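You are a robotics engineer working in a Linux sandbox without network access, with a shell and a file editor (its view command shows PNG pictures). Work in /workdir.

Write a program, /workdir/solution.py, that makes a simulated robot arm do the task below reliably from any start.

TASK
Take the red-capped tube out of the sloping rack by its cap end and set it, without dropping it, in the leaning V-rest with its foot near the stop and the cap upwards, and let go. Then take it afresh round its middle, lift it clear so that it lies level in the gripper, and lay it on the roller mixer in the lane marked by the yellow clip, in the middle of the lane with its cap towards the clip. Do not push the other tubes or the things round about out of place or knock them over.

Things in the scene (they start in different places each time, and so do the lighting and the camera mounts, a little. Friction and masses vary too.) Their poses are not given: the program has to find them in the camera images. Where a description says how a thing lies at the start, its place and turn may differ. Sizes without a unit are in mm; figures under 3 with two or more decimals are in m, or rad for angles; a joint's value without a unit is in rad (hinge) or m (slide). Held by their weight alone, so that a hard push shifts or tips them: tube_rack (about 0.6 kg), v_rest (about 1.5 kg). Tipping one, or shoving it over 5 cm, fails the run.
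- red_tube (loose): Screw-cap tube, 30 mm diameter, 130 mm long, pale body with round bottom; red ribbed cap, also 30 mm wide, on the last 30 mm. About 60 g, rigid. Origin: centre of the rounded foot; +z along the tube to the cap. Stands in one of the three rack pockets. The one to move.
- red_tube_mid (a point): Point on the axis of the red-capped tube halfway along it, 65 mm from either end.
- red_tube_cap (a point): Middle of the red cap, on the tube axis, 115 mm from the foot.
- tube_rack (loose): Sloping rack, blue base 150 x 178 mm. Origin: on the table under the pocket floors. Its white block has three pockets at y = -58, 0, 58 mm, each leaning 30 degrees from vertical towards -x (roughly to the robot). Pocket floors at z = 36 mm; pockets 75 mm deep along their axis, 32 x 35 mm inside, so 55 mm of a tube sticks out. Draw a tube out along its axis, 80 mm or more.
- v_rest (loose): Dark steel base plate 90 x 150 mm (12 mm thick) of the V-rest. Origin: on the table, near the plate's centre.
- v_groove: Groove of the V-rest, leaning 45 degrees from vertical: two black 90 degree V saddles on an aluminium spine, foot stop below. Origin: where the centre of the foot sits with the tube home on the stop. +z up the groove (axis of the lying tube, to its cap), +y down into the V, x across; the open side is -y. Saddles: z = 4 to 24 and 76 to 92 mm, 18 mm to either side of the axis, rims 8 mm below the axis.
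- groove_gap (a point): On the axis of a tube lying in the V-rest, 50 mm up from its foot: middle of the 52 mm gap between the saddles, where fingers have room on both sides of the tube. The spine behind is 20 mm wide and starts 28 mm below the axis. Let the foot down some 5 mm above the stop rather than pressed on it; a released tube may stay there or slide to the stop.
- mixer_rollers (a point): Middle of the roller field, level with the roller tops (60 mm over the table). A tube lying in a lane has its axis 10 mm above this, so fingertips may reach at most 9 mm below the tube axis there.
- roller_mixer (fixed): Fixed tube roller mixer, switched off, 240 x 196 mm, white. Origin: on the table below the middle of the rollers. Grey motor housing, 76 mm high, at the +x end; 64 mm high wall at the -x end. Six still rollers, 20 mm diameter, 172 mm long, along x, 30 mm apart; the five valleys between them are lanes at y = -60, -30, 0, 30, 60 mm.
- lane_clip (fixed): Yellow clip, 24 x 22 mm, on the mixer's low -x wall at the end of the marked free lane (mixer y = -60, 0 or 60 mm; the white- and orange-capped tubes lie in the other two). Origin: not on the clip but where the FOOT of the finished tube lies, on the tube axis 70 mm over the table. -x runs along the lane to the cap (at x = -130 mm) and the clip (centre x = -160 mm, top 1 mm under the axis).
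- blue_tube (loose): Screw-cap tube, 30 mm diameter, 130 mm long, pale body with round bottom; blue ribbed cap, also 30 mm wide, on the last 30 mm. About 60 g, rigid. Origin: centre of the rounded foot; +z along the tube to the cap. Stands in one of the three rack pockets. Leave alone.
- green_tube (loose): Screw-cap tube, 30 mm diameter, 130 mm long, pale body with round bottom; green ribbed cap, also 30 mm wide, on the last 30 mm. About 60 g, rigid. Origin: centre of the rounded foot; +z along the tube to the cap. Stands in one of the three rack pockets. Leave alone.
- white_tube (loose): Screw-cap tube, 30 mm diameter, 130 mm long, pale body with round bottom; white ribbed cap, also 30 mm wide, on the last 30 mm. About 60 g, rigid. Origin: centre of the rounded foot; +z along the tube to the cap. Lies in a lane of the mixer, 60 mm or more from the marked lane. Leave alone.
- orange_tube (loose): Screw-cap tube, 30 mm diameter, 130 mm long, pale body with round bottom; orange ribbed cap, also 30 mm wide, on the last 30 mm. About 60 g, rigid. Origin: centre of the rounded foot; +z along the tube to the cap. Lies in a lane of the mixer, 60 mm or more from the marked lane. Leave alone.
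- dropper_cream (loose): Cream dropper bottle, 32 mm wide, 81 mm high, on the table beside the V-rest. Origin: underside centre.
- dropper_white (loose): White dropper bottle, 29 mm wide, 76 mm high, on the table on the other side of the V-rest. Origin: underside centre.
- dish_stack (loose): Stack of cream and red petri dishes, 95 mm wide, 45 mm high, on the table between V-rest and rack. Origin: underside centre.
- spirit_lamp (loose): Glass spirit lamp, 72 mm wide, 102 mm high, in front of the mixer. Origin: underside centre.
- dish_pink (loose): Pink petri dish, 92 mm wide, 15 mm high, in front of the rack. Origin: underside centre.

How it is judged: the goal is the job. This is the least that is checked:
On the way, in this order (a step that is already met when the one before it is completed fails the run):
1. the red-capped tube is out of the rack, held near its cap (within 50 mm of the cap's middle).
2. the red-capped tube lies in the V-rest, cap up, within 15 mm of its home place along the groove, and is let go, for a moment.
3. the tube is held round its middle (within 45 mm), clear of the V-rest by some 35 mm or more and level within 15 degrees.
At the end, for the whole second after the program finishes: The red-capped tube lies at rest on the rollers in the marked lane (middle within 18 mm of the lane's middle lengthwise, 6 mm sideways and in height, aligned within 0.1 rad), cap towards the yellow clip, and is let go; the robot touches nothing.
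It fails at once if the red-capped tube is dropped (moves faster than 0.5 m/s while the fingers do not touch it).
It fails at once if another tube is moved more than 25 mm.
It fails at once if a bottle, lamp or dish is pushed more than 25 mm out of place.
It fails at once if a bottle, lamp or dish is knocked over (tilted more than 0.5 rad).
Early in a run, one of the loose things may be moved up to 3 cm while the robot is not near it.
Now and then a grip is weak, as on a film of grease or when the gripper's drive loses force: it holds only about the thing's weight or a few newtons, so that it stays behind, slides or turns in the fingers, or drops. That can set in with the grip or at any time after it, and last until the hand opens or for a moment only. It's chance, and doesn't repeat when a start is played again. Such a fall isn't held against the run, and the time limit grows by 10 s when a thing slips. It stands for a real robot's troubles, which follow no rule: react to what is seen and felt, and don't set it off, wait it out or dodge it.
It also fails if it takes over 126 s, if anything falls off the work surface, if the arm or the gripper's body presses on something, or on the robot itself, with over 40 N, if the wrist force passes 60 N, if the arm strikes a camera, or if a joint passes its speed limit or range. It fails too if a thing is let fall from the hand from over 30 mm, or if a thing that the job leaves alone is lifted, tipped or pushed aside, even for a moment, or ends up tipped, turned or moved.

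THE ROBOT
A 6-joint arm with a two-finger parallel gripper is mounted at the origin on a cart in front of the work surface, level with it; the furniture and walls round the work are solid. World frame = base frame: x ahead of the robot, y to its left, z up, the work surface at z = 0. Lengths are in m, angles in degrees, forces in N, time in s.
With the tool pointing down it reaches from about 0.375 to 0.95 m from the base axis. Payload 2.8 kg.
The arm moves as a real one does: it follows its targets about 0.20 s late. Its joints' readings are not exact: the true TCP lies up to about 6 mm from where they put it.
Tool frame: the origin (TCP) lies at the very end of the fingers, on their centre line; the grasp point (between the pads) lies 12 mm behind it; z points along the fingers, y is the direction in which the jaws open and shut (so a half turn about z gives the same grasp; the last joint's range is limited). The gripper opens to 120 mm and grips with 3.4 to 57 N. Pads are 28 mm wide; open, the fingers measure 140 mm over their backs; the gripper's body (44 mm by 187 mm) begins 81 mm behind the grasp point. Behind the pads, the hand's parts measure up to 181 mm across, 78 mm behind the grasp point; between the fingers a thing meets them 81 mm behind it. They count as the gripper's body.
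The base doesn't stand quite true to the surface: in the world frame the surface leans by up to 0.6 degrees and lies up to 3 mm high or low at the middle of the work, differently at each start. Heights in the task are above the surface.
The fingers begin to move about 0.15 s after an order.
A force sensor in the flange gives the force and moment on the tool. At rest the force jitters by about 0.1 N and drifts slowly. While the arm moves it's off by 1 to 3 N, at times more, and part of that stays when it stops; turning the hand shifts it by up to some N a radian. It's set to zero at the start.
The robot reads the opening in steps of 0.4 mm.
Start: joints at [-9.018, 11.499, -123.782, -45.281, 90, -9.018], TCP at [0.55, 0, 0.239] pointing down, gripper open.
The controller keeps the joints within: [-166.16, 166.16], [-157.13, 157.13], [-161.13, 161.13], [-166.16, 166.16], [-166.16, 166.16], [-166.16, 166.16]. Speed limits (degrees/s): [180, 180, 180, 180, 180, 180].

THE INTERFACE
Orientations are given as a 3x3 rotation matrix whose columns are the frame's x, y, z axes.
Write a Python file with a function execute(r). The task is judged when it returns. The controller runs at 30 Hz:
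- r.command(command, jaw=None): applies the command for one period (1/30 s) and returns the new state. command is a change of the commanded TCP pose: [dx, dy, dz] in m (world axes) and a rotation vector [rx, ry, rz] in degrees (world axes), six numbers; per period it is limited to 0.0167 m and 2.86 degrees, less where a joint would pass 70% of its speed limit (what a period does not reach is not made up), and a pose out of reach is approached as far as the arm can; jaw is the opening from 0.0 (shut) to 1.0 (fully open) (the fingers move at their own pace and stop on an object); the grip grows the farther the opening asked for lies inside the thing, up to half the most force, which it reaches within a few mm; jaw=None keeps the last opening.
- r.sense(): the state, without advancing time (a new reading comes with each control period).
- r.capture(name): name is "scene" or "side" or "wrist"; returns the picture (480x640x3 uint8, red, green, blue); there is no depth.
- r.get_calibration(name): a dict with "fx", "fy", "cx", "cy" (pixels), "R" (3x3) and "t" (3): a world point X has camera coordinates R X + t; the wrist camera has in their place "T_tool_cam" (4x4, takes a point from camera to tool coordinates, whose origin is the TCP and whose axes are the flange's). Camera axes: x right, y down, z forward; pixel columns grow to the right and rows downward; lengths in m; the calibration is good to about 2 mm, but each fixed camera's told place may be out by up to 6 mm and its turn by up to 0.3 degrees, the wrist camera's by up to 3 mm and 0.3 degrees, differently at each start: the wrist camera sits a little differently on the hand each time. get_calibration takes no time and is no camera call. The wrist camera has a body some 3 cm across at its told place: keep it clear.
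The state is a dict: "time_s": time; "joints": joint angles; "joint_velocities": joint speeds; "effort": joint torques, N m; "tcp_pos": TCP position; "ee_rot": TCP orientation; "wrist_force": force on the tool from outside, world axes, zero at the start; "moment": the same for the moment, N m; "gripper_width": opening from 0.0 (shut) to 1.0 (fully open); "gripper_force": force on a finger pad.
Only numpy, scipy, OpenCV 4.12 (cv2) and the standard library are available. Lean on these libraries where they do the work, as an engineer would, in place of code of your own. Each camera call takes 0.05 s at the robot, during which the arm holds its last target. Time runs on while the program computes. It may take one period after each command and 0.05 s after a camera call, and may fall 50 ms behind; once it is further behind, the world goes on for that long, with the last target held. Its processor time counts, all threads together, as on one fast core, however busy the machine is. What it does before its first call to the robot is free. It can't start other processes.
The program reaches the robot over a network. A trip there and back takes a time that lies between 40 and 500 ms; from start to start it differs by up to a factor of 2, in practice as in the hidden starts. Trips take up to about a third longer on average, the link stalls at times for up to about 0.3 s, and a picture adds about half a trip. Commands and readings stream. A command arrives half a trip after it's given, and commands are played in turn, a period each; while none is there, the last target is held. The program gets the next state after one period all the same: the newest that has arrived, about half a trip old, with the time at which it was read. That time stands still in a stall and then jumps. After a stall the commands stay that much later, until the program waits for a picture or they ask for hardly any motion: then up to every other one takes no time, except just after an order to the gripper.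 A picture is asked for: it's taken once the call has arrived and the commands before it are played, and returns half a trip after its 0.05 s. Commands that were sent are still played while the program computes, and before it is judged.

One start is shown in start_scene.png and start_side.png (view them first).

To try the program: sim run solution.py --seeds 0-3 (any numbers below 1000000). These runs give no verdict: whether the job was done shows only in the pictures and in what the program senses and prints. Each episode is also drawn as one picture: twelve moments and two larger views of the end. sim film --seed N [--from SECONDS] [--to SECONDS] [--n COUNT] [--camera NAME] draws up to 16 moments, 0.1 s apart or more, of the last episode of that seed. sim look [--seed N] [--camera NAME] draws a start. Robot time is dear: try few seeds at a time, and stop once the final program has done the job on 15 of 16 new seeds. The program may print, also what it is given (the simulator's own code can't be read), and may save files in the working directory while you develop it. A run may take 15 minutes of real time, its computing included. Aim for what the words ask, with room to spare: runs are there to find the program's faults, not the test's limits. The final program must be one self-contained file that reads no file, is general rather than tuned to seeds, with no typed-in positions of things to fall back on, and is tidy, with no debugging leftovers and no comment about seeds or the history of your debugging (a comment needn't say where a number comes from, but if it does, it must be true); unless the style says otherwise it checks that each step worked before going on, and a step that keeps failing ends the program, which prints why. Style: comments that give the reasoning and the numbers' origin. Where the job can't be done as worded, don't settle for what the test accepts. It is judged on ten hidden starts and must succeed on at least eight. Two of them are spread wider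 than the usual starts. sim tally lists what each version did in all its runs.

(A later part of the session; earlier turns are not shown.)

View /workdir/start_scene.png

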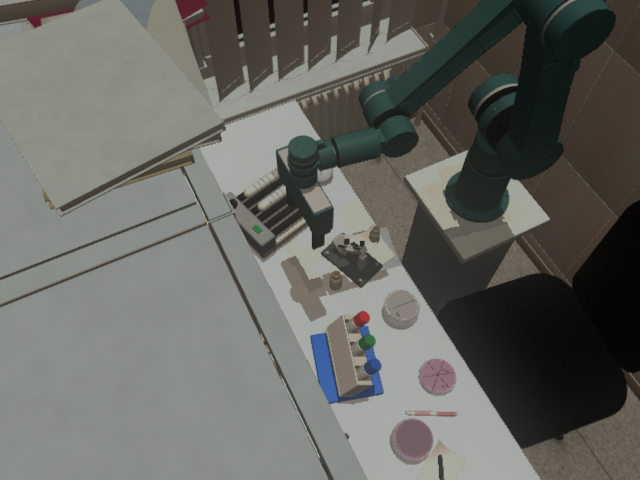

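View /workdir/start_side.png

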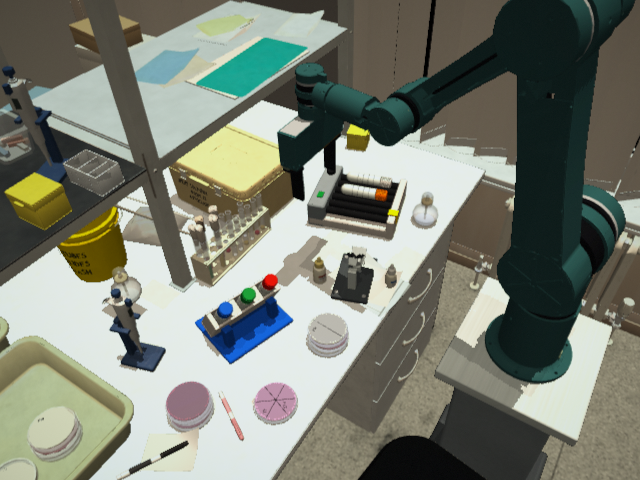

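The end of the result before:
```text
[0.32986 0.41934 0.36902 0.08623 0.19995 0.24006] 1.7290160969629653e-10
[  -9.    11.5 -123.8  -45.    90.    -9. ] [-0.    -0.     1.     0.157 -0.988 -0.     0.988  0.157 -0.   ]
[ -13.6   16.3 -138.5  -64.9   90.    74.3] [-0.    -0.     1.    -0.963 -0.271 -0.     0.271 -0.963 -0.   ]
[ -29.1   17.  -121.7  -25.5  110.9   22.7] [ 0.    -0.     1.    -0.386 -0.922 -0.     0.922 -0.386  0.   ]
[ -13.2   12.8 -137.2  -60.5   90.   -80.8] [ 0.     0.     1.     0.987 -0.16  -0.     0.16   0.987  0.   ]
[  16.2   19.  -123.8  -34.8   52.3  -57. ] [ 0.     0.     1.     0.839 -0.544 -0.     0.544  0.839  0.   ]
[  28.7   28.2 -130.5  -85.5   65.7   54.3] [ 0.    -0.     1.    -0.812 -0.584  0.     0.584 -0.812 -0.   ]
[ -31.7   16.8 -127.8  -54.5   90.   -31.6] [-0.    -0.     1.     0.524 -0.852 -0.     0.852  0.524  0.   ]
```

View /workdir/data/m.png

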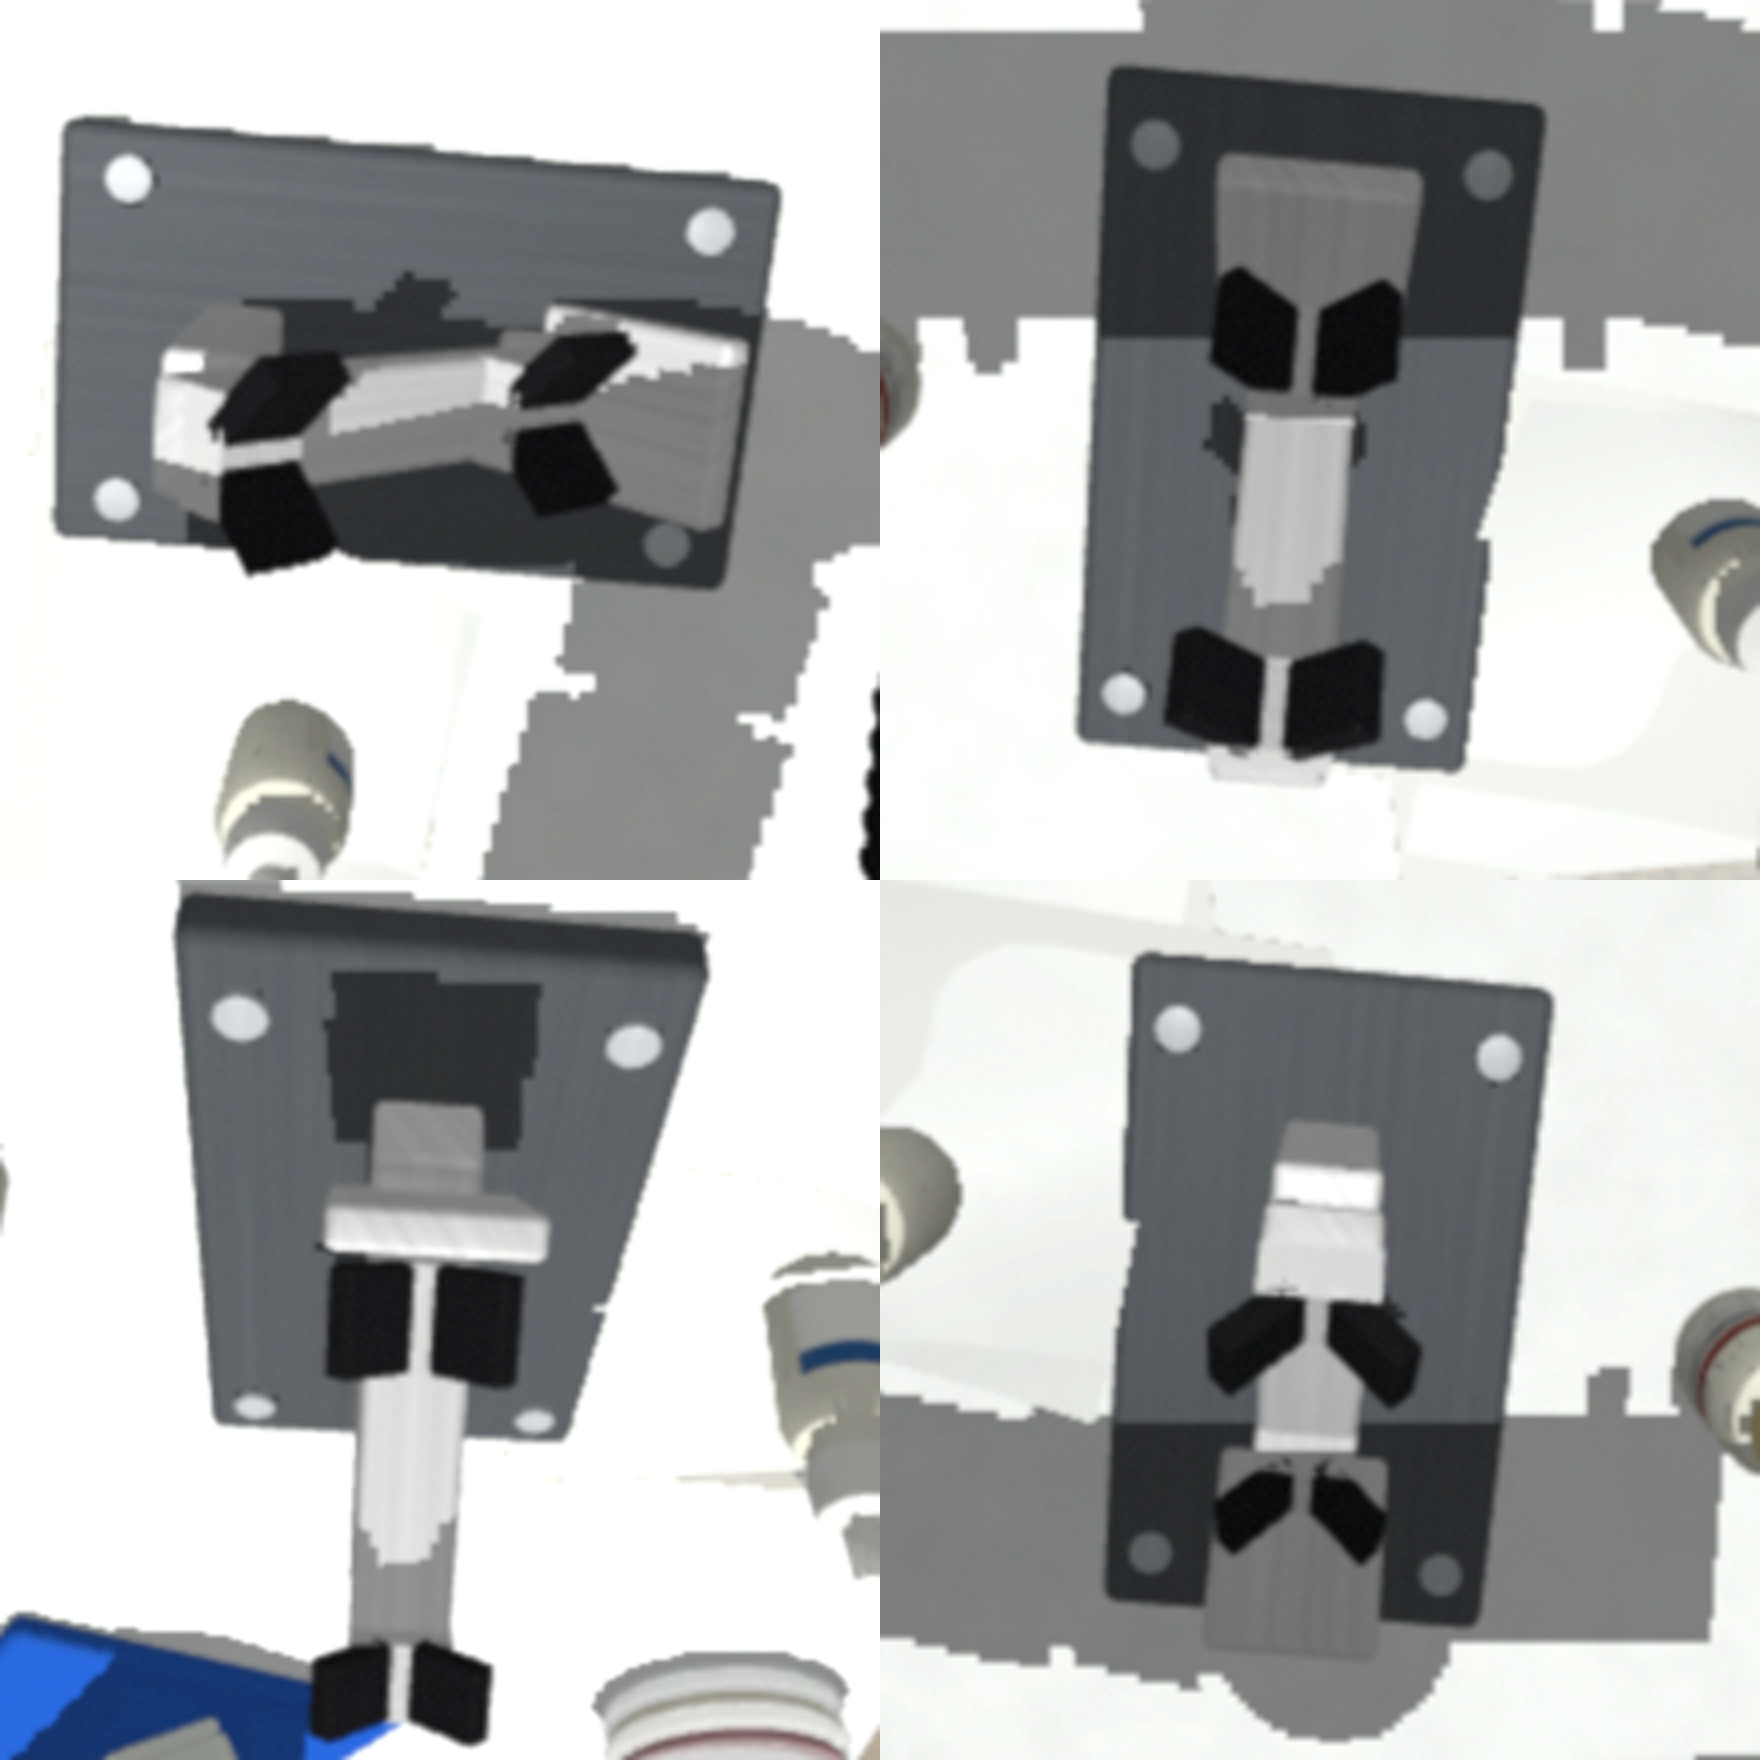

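```bash
cd /workdir; cat > dev/ba.py <<'E'
import pickle,numpy as np,cv2
from scipy.spatial.transform import Rotation as Rot
from scipy.optimize import least_squares
np.set_printoptions(precision=4,suppress=True)
d=pickle.load(open('data/p1.pkl','rb')); c=d['cal']['wrist']
def proj(i,P,x):
    s=d['views'][i][1]; T=c['T_tool_cam']
    Pt=(P-s['tcp_pos'])@s['ee_rot']
    Pc=(Pt-T[:3,3]-x[:3])@(T[:3,:3]@Rot.from_rotvec(x[3:6]).as_matrix())
    u=Pc[:,:2]/Pc[:,2:]; u=u*(1+x[7]*(u**2).sum(1,keepdims=True))
    return u*c['fx']*(1+x[6])+[c['cx'],c['cy']]
def back(i,uv,z):
    s=d['views'][i][1]; T=c['T_tool_cam']; C=s['tcp_pos']+s['ee_rot']@T[:3,3]
    r=s['ee_rot']@T[:3,:3]@np.array([(uv[0]-c['cx'])/c['fx'],(uv[1]-c['cy'])/c['fy'],1]); return C+r*(z-C[2])/r[2]
P0=np.array([back(1,(215+a/4,110+b/4),.013) for a,b in[(128,178),(710,232),(667,545),(116,498)]]); print(P0)
obs=[]
for i in range(12):
    g=cv2.cvtColor(d['views'][i][0],cv2.COLOR_RGB2GRAY).astype('f')
    th=cv2.morphologyEx(g,cv2.MORPH_TOPHAT,np.ones((19,19)))
    for k,u in enumerate(proj(i,P0,np.zeros(8))):
        if not(15<u[0]<625 and 15<u[1]<380): continue
        x,y=u.round().astype(int); w=g[y-13:y+14,x-13:x+14]
        lo=np.median(w); m=(w>lo*1.45).astype('u1'); n,l,st,ce=cv2.connectedComponentsWithStats(m)
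        for j in range(1,n):
            if 25<st[j,4]<220 and st[j,0]>0 and st[j,1]>0 and st[j,0]+st[j,2]<27 and st[j,1]+st[j,3]<27 and st[j,4]>.65*st[j,2]*st[j,3] and np.hypot(*(ce[j]-13))<7:
                obs.append((i,k,ce[j]+[x-13,y-13]))
print(len(obs))
for mode in (0,1,2):
  def res(x):
    P=x[8:].reshape(4,3)
    w=[np.full(8,1e5),np.r_[[.3/.002]*3,[.3/.004]*3,1e5,1e5],np.r_[[.3/.002]*3,[.3/.004]*3,1,1]][mode]
    return np.concatenate([proj(i,P[k:k+1],x)[0]-u for i,k,u in obs]+[x[:8]*w])
  f=least_squares(res,np.r_[np.zeros(8),P0.ravel()],loss='soft_l1',f_scale=.5,x_scale='jac'); P=f.x[8:].reshape(4,3)
  print(f.x[:8],f.fun[:-8].std(),'\n',P,np.linalg.norm(P-np.roll(P,1,0),axis=1))
for o,r in zip(obs,f.fun[:-8].reshape(-1,2)): print(o[0],o[1],o[2].round(1),r.round(2))
pickle.dump(f.x,open('data/ba.pkl','wb'))
v=[x[0][...,::-1] for x in d['views']]
def z(i,x,y,w,h,k=4): return cv2.resize((255*(v[i][y:y+h,x:x+w]/255.)**.6).astype('u1'),None,fx=k,fy=k,interpolation=cv2.INTER_CUBIC)
cv2.imwrite('data/m.png',np.vstack([z(7,0,250,640,200,3),z(9,0,250,640,200,3),z(3,0,250,640,200,3)]))
E
python3 dev/ba.py
```

View /workdir/data/m.png

```text
[[ 0.5193  0.0281  0.013 ]
 [ 0.5082 -0.0919  0.013 ]
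 [ 0.4403 -0.0859  0.013 ]
 [ 0.4511  0.0344  0.013 ]]
34
[ 0.  0. -0.  0.  0.  0. -0. -0.] 0.9103827647450521 
 [[ 0.5217  0.0272  0.0178]
 [ 0.5104 -0.0913  0.0174]
 [ 0.4432 -0.0858  0.0191]
 [ 0.4547  0.0334  0.0181]] [0.0673 0.1191 0.0675 0.1198]
[ 0.0017  0.001   0.0008 -0.0028 -0.0007  0.0031 -0.      0.    ] 0.42428178252951787 
 [[ 0.5219  0.0265  0.0168]
 [ 0.5108 -0.092   0.0164]
 [ 0.4438 -0.0858  0.0175]
 [ 0.4547  0.0328  0.0175]] [0.0676 0.119  0.0674 0.1191]
[ 0.0017  0.0009  0.0005 -0.0024 -0.0004  0.0032  0.0004  0.0021] 0.4203469043513942 
 [[ 0.5219  0.0265  0.0168]
 [ 0.5109 -0.092   0.0163]
 [ 0.4438 -0.0858  0.0174]
 [ 0.4547  0.0328  0.0174]] [0.0676 0.1191 0.0674 0.1191]
0 0 [289.  231.6] [-0.04  0.05]
0 1 [398.8 240.7] [-0.1   0.21]
0 3 [284.9 289.6] [ 0.1  -0.08]
1 0 [246.5 154.2] [-0.08 -1.37]
1 1 [392.3 167.4] [ 0.23 -1.34]
1 3 [243.7 234.4] [-0.06 -1.07]
2 0 [270.5 283.1] [-0.15 -0.46]
2 1 [278.4 145.7] [-0.46 -0.18]
2 2 [361.6 153.3] [-0.23 -0.06]
2 3 [345.9 289.5] [-0.06 -0.34]
3 0 [273.3 211.4] [0.1  0.09]
3 1 [269.5 114.1] [0.11 1.11]
3 3 [343.2 215. ] [0.37 0.27]
4 0 [354.2 163.9] [ 0.46 -0.04]
4 1 [339.7 293.3] [0.42 0.01]
4 2 [267.  287.7] [0.41 0.18]
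4 3 [274.  156.6] [ 0.23 -0.03]
5 0 [358.  104.1] [-1.09 -0.08]
5 1 [338.1 193.3] [-0.68 -1.02]
5 2 [274.3 190.4] [-0.4  -0.43]
6 0 [524.6 208.4] [0.19 0.38]
6 3 [509.7 271. ] [0.05 0.54]
7 0 [514.8 192.6] [-0.08  0.  ]
7 1 [609.4 148.5] [0.03 0.19]
7 3 [551.4 250. ] [-0.09  0.17]
8 0 [379.8 201.5] [-0.22  0.28]
8 1 [485.2 211. ] [-0.05 -0.05]
8 3 [372. 259.] [-0.07  0.25]
9 1 [135.6 209.7] [ 0.03 -0.05]
9 2 [138.5 279.6] [ 0.08 -0.01]
10 1 [135.2 209.6] [0.4  0.07]
10 2 [138.4 279.7] [ 0.08 -0.05]
11 1 [ 42.6 226.3] [0.06 0.45]
11 2 [ 51.9 309.1] [-0.17  0.44]
```

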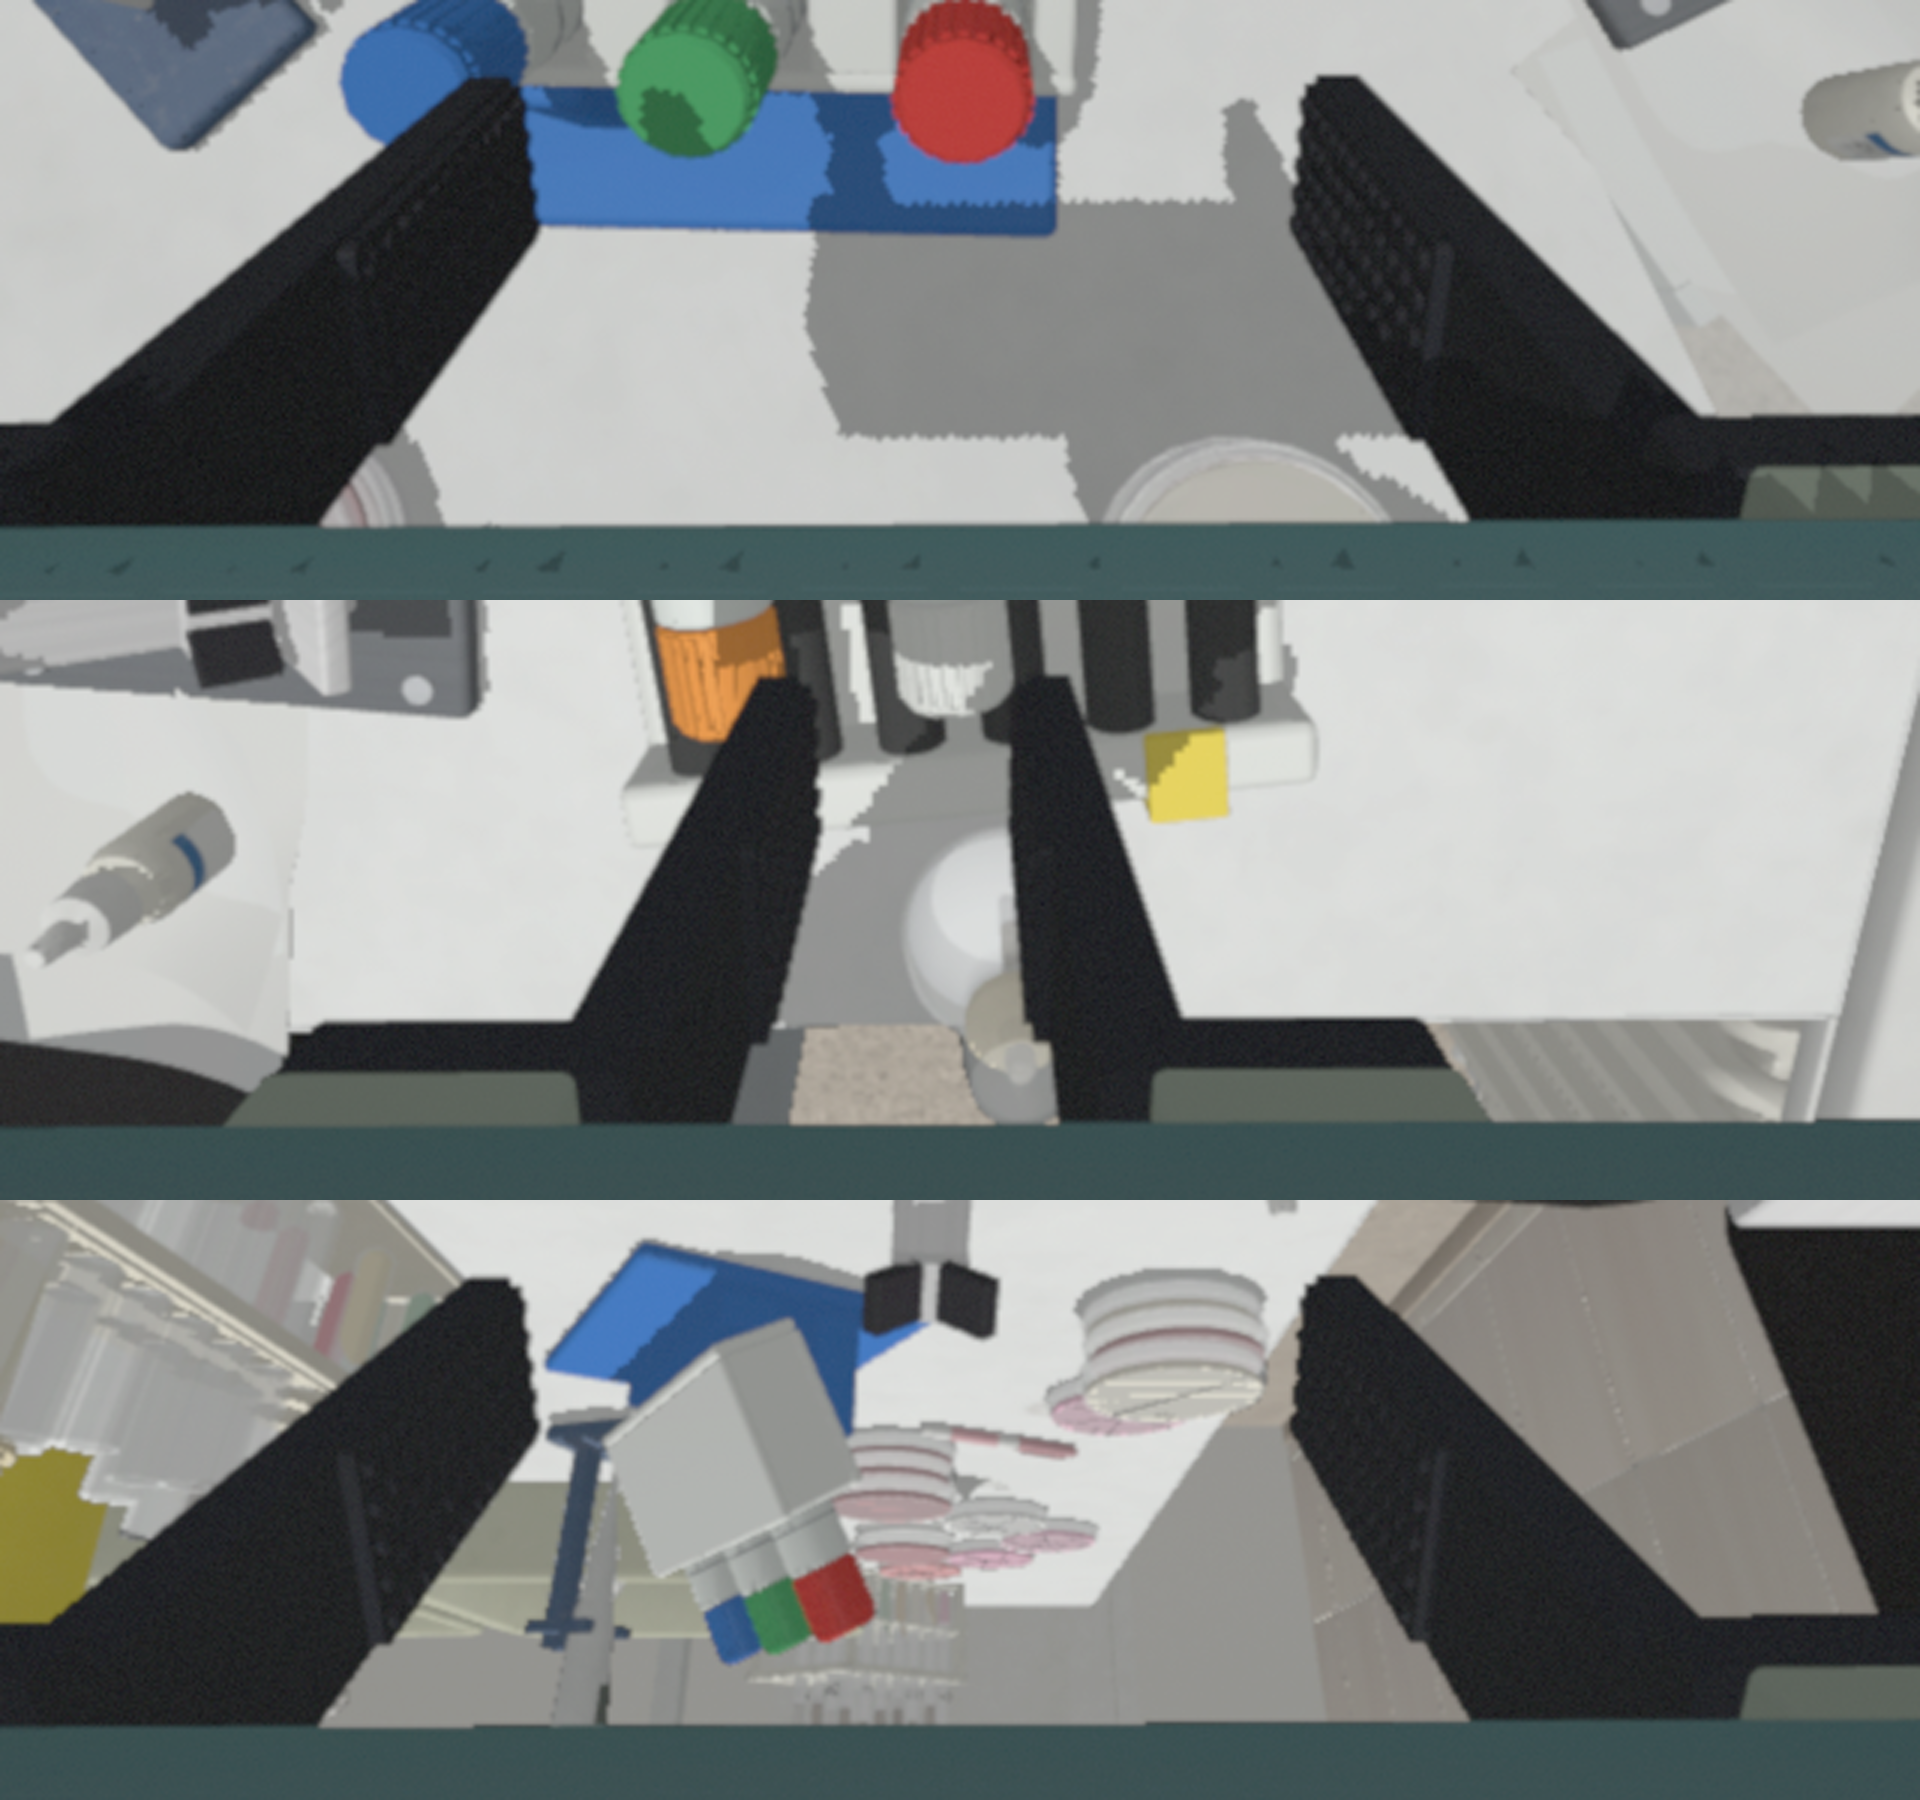

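```bash
cd /workdir; cat > dev/vis.py <<'E'
import itertools
import cv2
import numpy as np
from scipy.optimize import least_squares
from scipy.spatial.transform import Rotation

def turn(axis, degrees):
    return Rotation.from_euler(axis, degrees, degrees=True).as_matrix()
def box(xs, ys, zs):
    return np.array(list(itertools.product(xs, ys, zs)), float) / 1000
def rings(*radius_and_z, n=24):
    a = np.arange(n) * 2 * np.pi / n
    return np.vstack([np.c_[r * np.cos(a), r * np.sin(a), np.full(n, z)] for r, z in radius_and_z]) / 1000

class View:
    def __init__(self, image, cal, R, t):
        self.rgb = image.astype(np.float32)
        self.f = np.array([cal["fx"], cal["fy"]]); self.c = np.array([cal["cx"], cal["cy"]])
        self.R, self.t = R, t
        self.hidden = np.zeros(image.shape[:2], np.uint8)
    def project(self, P):
        C = P @ self.R.T + self.t
        return C[..., :2] / np.maximum(C[..., 2:], 0.01) * self.f + self.c
    def sample(self, uv, image=None):
        return cv2.remap(self.rgb if image is None else image, uv.astype(np.float32), None, cv2.INTER_LINEAR)

def shade(rgb, kind):
    r, g, b = rgb[..., 0], rgb[..., 1], rgb[..., 2]
    grey = (r + g + b) / 3
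    if kind == "red": return r - (g + b) / 2
    if kind == "green": return g - (r + b) / 2
    if kind == "blue": return b - r
    if kind == "yellow": return (r + g) / 2 - b
    return -grey if kind in ("dark","black") else grey

def outline(view, parts, spacing=4.0):
    hidden = view.hidden.copy()
    out = []; first = 0
    for P, kind in parts:
        uv = view.project(P)
        hull = cv2.convexHull(uv.astype(np.float32), returnPoints=False)[:, 0]
        if kind:
            ring = np.r_[hull, hull[0]]
            side = np.diff(uv[ring], axis=0); length = np.linalg.norm(side, axis=1) + 1e-9
            start = np.r_[0, np.cumsum(length)]
            s = np.arange(spacing / 2, min(start[-1],4000), spacing)
            k = np.searchsorted(start, s) - 1
            w = (s - start[k]) / length[k]
            a, b = ring[k], ring[k + 1]
            at = view.project(P[a] + w[:, None] * (P[b] - P[a]))
            normal = np.c_[side[k, 1], -side[k, 0]] / length[k, None]
            ok = ((at > 4) & (at < [635, 475])).all(1)
            ok[ok] = hidden[at[ok, 1].round().astype(int), at[ok, 0].round().astype(int)] == 0
            if ok.any(): out.append((kind, a[ok] + first, b[ok] + first, w[ok], at[ok], normal[ok]))
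        poly = uv[hull].clip(-4000,4000).round().astype(np.int32)
        cv2.fillConvexPoly(hidden, poly, 1); cv2.polylines(hidden, [poly], True, 1, 3)
        first += len(P)
    return out

def find_edges(view, kind, at, normal, reach):
    s = np.arange(-reach - 2, reach + 2.01, 0.5)
    rgb = view.sample(at[:, None] + s[:, None] * normal[:, None])
    v = shade(rgb, kind); grey = rgb.mean(2)
    step = v[:, :-4] - v[:, 4:]
    if kind == "any": step = np.abs(step)
    contrast = step / (grey[:, :-4] + grey[:, 4:] + 20)
    if kind == "black": contrast = contrast * np.clip((90 - grey[:, :-4]) / 40, 0.0, 1)
    s = s[2:-2]
    peak = (step[:, 1:-1] >= step[:, :-2]) & (step[:, 1:-1] > step[:, 2:]) & (contrast[:, 1:-1] > (.03 if kind=="any" else 0.07))
    merit = peak * np.minimum(contrast[:, 1:-1], .1 if kind=="any" else 0.25) * np.exp(-(s[1:-1] / reach) ** 2)
    j = merit.argmax(1) + 1; i = np.arange(len(at))
    lo, mid, hi = step[i, j - 1], step[i, j], step[i, j + 1]
    offset = s[j] + 0.25 * (hi - lo) / np.maximum(2 * mid - lo - hi, 1e-6)
    return merit.max(1) > 0, offset

def fit(views, model, x0, sigma, reaches=(8, 5, 3, 2), verbose=False):
    x0 = np.array(x0, float); sigma = np.array(sigma, float); u = np.zeros(len(x0))
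    for reach in reaches:
        data = []; total = 0
        for n,view in enumerate(views):
            rows = []
            for kind, a, b, w, at, normal in outline(view, model(x0 + u * sigma,n)):
                ok, offset = find_edges(view, kind, at, normal, reach)
                total += len(ok)
                rows.append((a[ok], b[ok], w[ok, None], normal[ok], (at * normal).sum(1)[ok] + offset[ok]))
            if rows: data.append((n,view, *map(np.concatenate, zip(*rows))))
        def residual(u):
            r = []
            for n,view, a, b, w, normal, target in data:
                P = np.vstack([p for p, _ in model(x0 + u * sigma,n)])
                r.append((view.project(P[a] + w * (P[b] - P[a])) * normal).sum(1) - target)
            return np.concatenate(r + [u])
        m=len(u); sc=reach/5
        def loss(z):
            rho=np.array([np.log1p(z),1/(1+z),-1/(1+z)**2]); rho[0,-m:]=z[-m:]; rho[1,-m:]=1; rho[2,-m:]=0; return rho
        sol = least_squares(residual, u, loss=loss, f_scale=sc, max_nfev=8, ftol=1e-3)
        u = sol.x
    r=sol.fun[:-m]
    return x0 + u * sigma, (np.abs(r) < 1).sum() / max(total, 1), total

def draw(view, parts, k=3, crop=True):
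    im = cv2.resize((255*(view.rgb/255)**.7).astype('u1')[..., ::-1], None, fx=k, fy=k, interpolation=cv2.INTER_CUBIC)
    pts=[]
    for kind, a, b, w, at, normal in outline(view, parts):
        ok, off = find_edges(view, kind, at, normal, 2); pts.append(at)
        for p, o in zip(at, ok & (abs(off) < 1)):
            cv2.circle(im, tuple(((p + .5) * k).astype(int)), 1, (0, 255, 0) if o else (255, 0, 255), -1)
    if crop and pts:
        c=(np.vstack(pts).min(0)+np.vstack(pts).max(0))/2*k
        im=cv2.getRectSubPix(im,(640,640),tuple(c))
    return im
def sheet(ims,name='data/m.png',n=3):
    ims=list(ims)
    while len(ims)%n: ims.append(ims[0]*0)
    cv2.imwrite(name,np.vstack([np.hstack(ims[i:i+n]) for i in range(0,len(ims),n)]))
E
cat > dev/meas.py <<'E'
import sys; sys.path.insert(0,'dev')
from vis import *
import pickle
np.set_printoptions(precision=4,suppress=True,linewidth=150)
d=pickle.load(open('data/p1.pkl','rb')); c=d['cal']['wrist']; ba=pickle.load(open('data/ba.pkl','rb'))
T=c['T_tool_cam'].copy(); T[:3,3]+=ba[:3]; T[:3,:3]=T[:3,:3]@Rotation.from_rotvec(ba[3:6]).as_matrix()
def toolview(i): return View(d['views'][i][0],c,T[:3,:3].T,-T[:3,:3].T@T[:3,3])
def wv(i):
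    s=d['views'][i][1]; R=s['ee_rot']@T[:3,:3]; C=s['tcp_pos']+s['ee_rot']@T[:3,3]
    v=View(d['views'][i][0],c,R.T,-R.T@C); w=s['gripper_width']*60; tv=toolview(i)
    for sg in(1,-1):
        cv2.fillConvexPoly(v.hidden,cv2.convexHull(tv.project(box((-17,17),(sg*(w-3),sg*(w+14)),(-90,3))).astype('i4')),1)
    v.hidden[385:]=1
    return v
if __name__=='__main__':
    ids=[0,1,4,6,8,7]
    def fm(x,n):
        w=d['views'][ids[n]][1]['gripper_width']*60
        return [(box((-30,30),(-100,100),(-100,-72)),None)]+[(np.vstack([box((-x[3],x[3]),(s*(w+x[4]),s*(w+x[5])),(0,)),box((-x[6],x[6]),(s*(w+x[4]),s*(w+x[7])),(-60,)),box((-x[6],x[6]),(s*(w+x[4]),s*(w+x[7])),(-85,))])+x[:3]/1000,'black') for s in(1,-1)]
    V=[toolview(i) for i in ids]
    x,q,n=fit(V,fm,[0,0,0,14,0,10,14,10],[3]*8); print(x,q,n)
    sheet([draw(V[n],fm(x,n),3,False)[700:] for n in (1,4)],n=1)
    ids=[1,2,3,4,5,8]
    def vm(x,n):
        gx,gz,s0,s1,th,sx,sy,L,W,px,sz,sr=x[:12]; p=x[12+4*n:16+4*n]
        G=np.array([[0,.7071,.7071],[-1,0,0],[0,-.7071,.7071]])
        parts=[]
        for zs in((76,92),(4,24)):
            for s in(1,-1):
                B=box((s0,s1),(0,th),zs)
                P=np.c_[s*(B[:,0]+B[:,1])*.7071,.02121+(B[:,1]-B[:,0])*.7071,B[:,2]]
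                parts.append((P@G.T+[gx/1000,0,gz/1000],'black'))
        parts.append((box((-18,18),(-12,36),(-8,0))@G.T+[gx/1000,0,gz/1000],None))
        parts.append((box((-10,10),(20,40),(-8,94))@G.T+[gx/1000,0,gz/1000],None))
        for a in(1,-1):
            for b in(1,-1): parts.append((rings((sr,sz))+[a*sx/1000,b*sy/1000,0],'light'))
        parts.append((box((px-L,px+L),(-W,W),(2,11)),'dark'))
        R=turn('z',p[3]); return [(P@R.T+p[:3]/1000,k) for P,k in parts]
    V=[wv(i) for i in ids]
    # groove start from a hand-picked saddle point
    best=[]
    for gx in range(-60,-20,4):
      for gz in range(35,75,4):
        x0=np.r_[gx,gz,3,19,6,60,34,75,45,0,13,5,[482.8,-29.6,3,84.7]*6]; sc=0
        for n in range(4):
            for kind,a,b,w,at,nm in outline(V[n],vm(x0,n)[:4]): sc+=find_edges(V[n],kind,at,nm,3)[0].sum()
        best.append((sc,gx,gz))
    _,gx,gz=max(best); print(gx,gz)
    x,q,n=fit(V,vm,np.r_[gx,gz,3,19,6,60,34,75,45,0,13,5,[482.8,-29.6,3,84.7]*6],np.r_[5,5,2,2,2,.01,.01,1,1,3,1,1,[3,3,3,1]*6],(6,5,4,3,2,2)); print(x[:12],'\n',x[12:].reshape(-1,4),q,n)
    sheet([draw(V[n],vm(x,n)) for n in range(6)],'data/m2.png')
E
python3 dev/meas.py
```

View /workdir/data/m.png

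View /workdir/data/m2.png

```text
[-0.0577  0.3904 -2.8238 14.4499  0.5409  8.6493 13.4941 11.6672] 0.9381720430107527 372
-52 55
[-50.7944  53.906    2.7739  18.8258   4.654   59.9998  33.9994  74.5018  44.4406  -0.1427  14.297    4.8495] 
 [[481.7015 -29.3807   0.0925  84.6129]
 [482.7597 -29.0674   1.1087  84.5807]
 [483.1941 -29.1659   1.2105  84.4909]
 [482.5629 -29.9428   0.8419  84.7114]
 [483.4071 -31.1867   1.6921  84.6802]
 [482.4469 -30.4103   0.5298  84.7387]] 0.8835774865073246 1297
```

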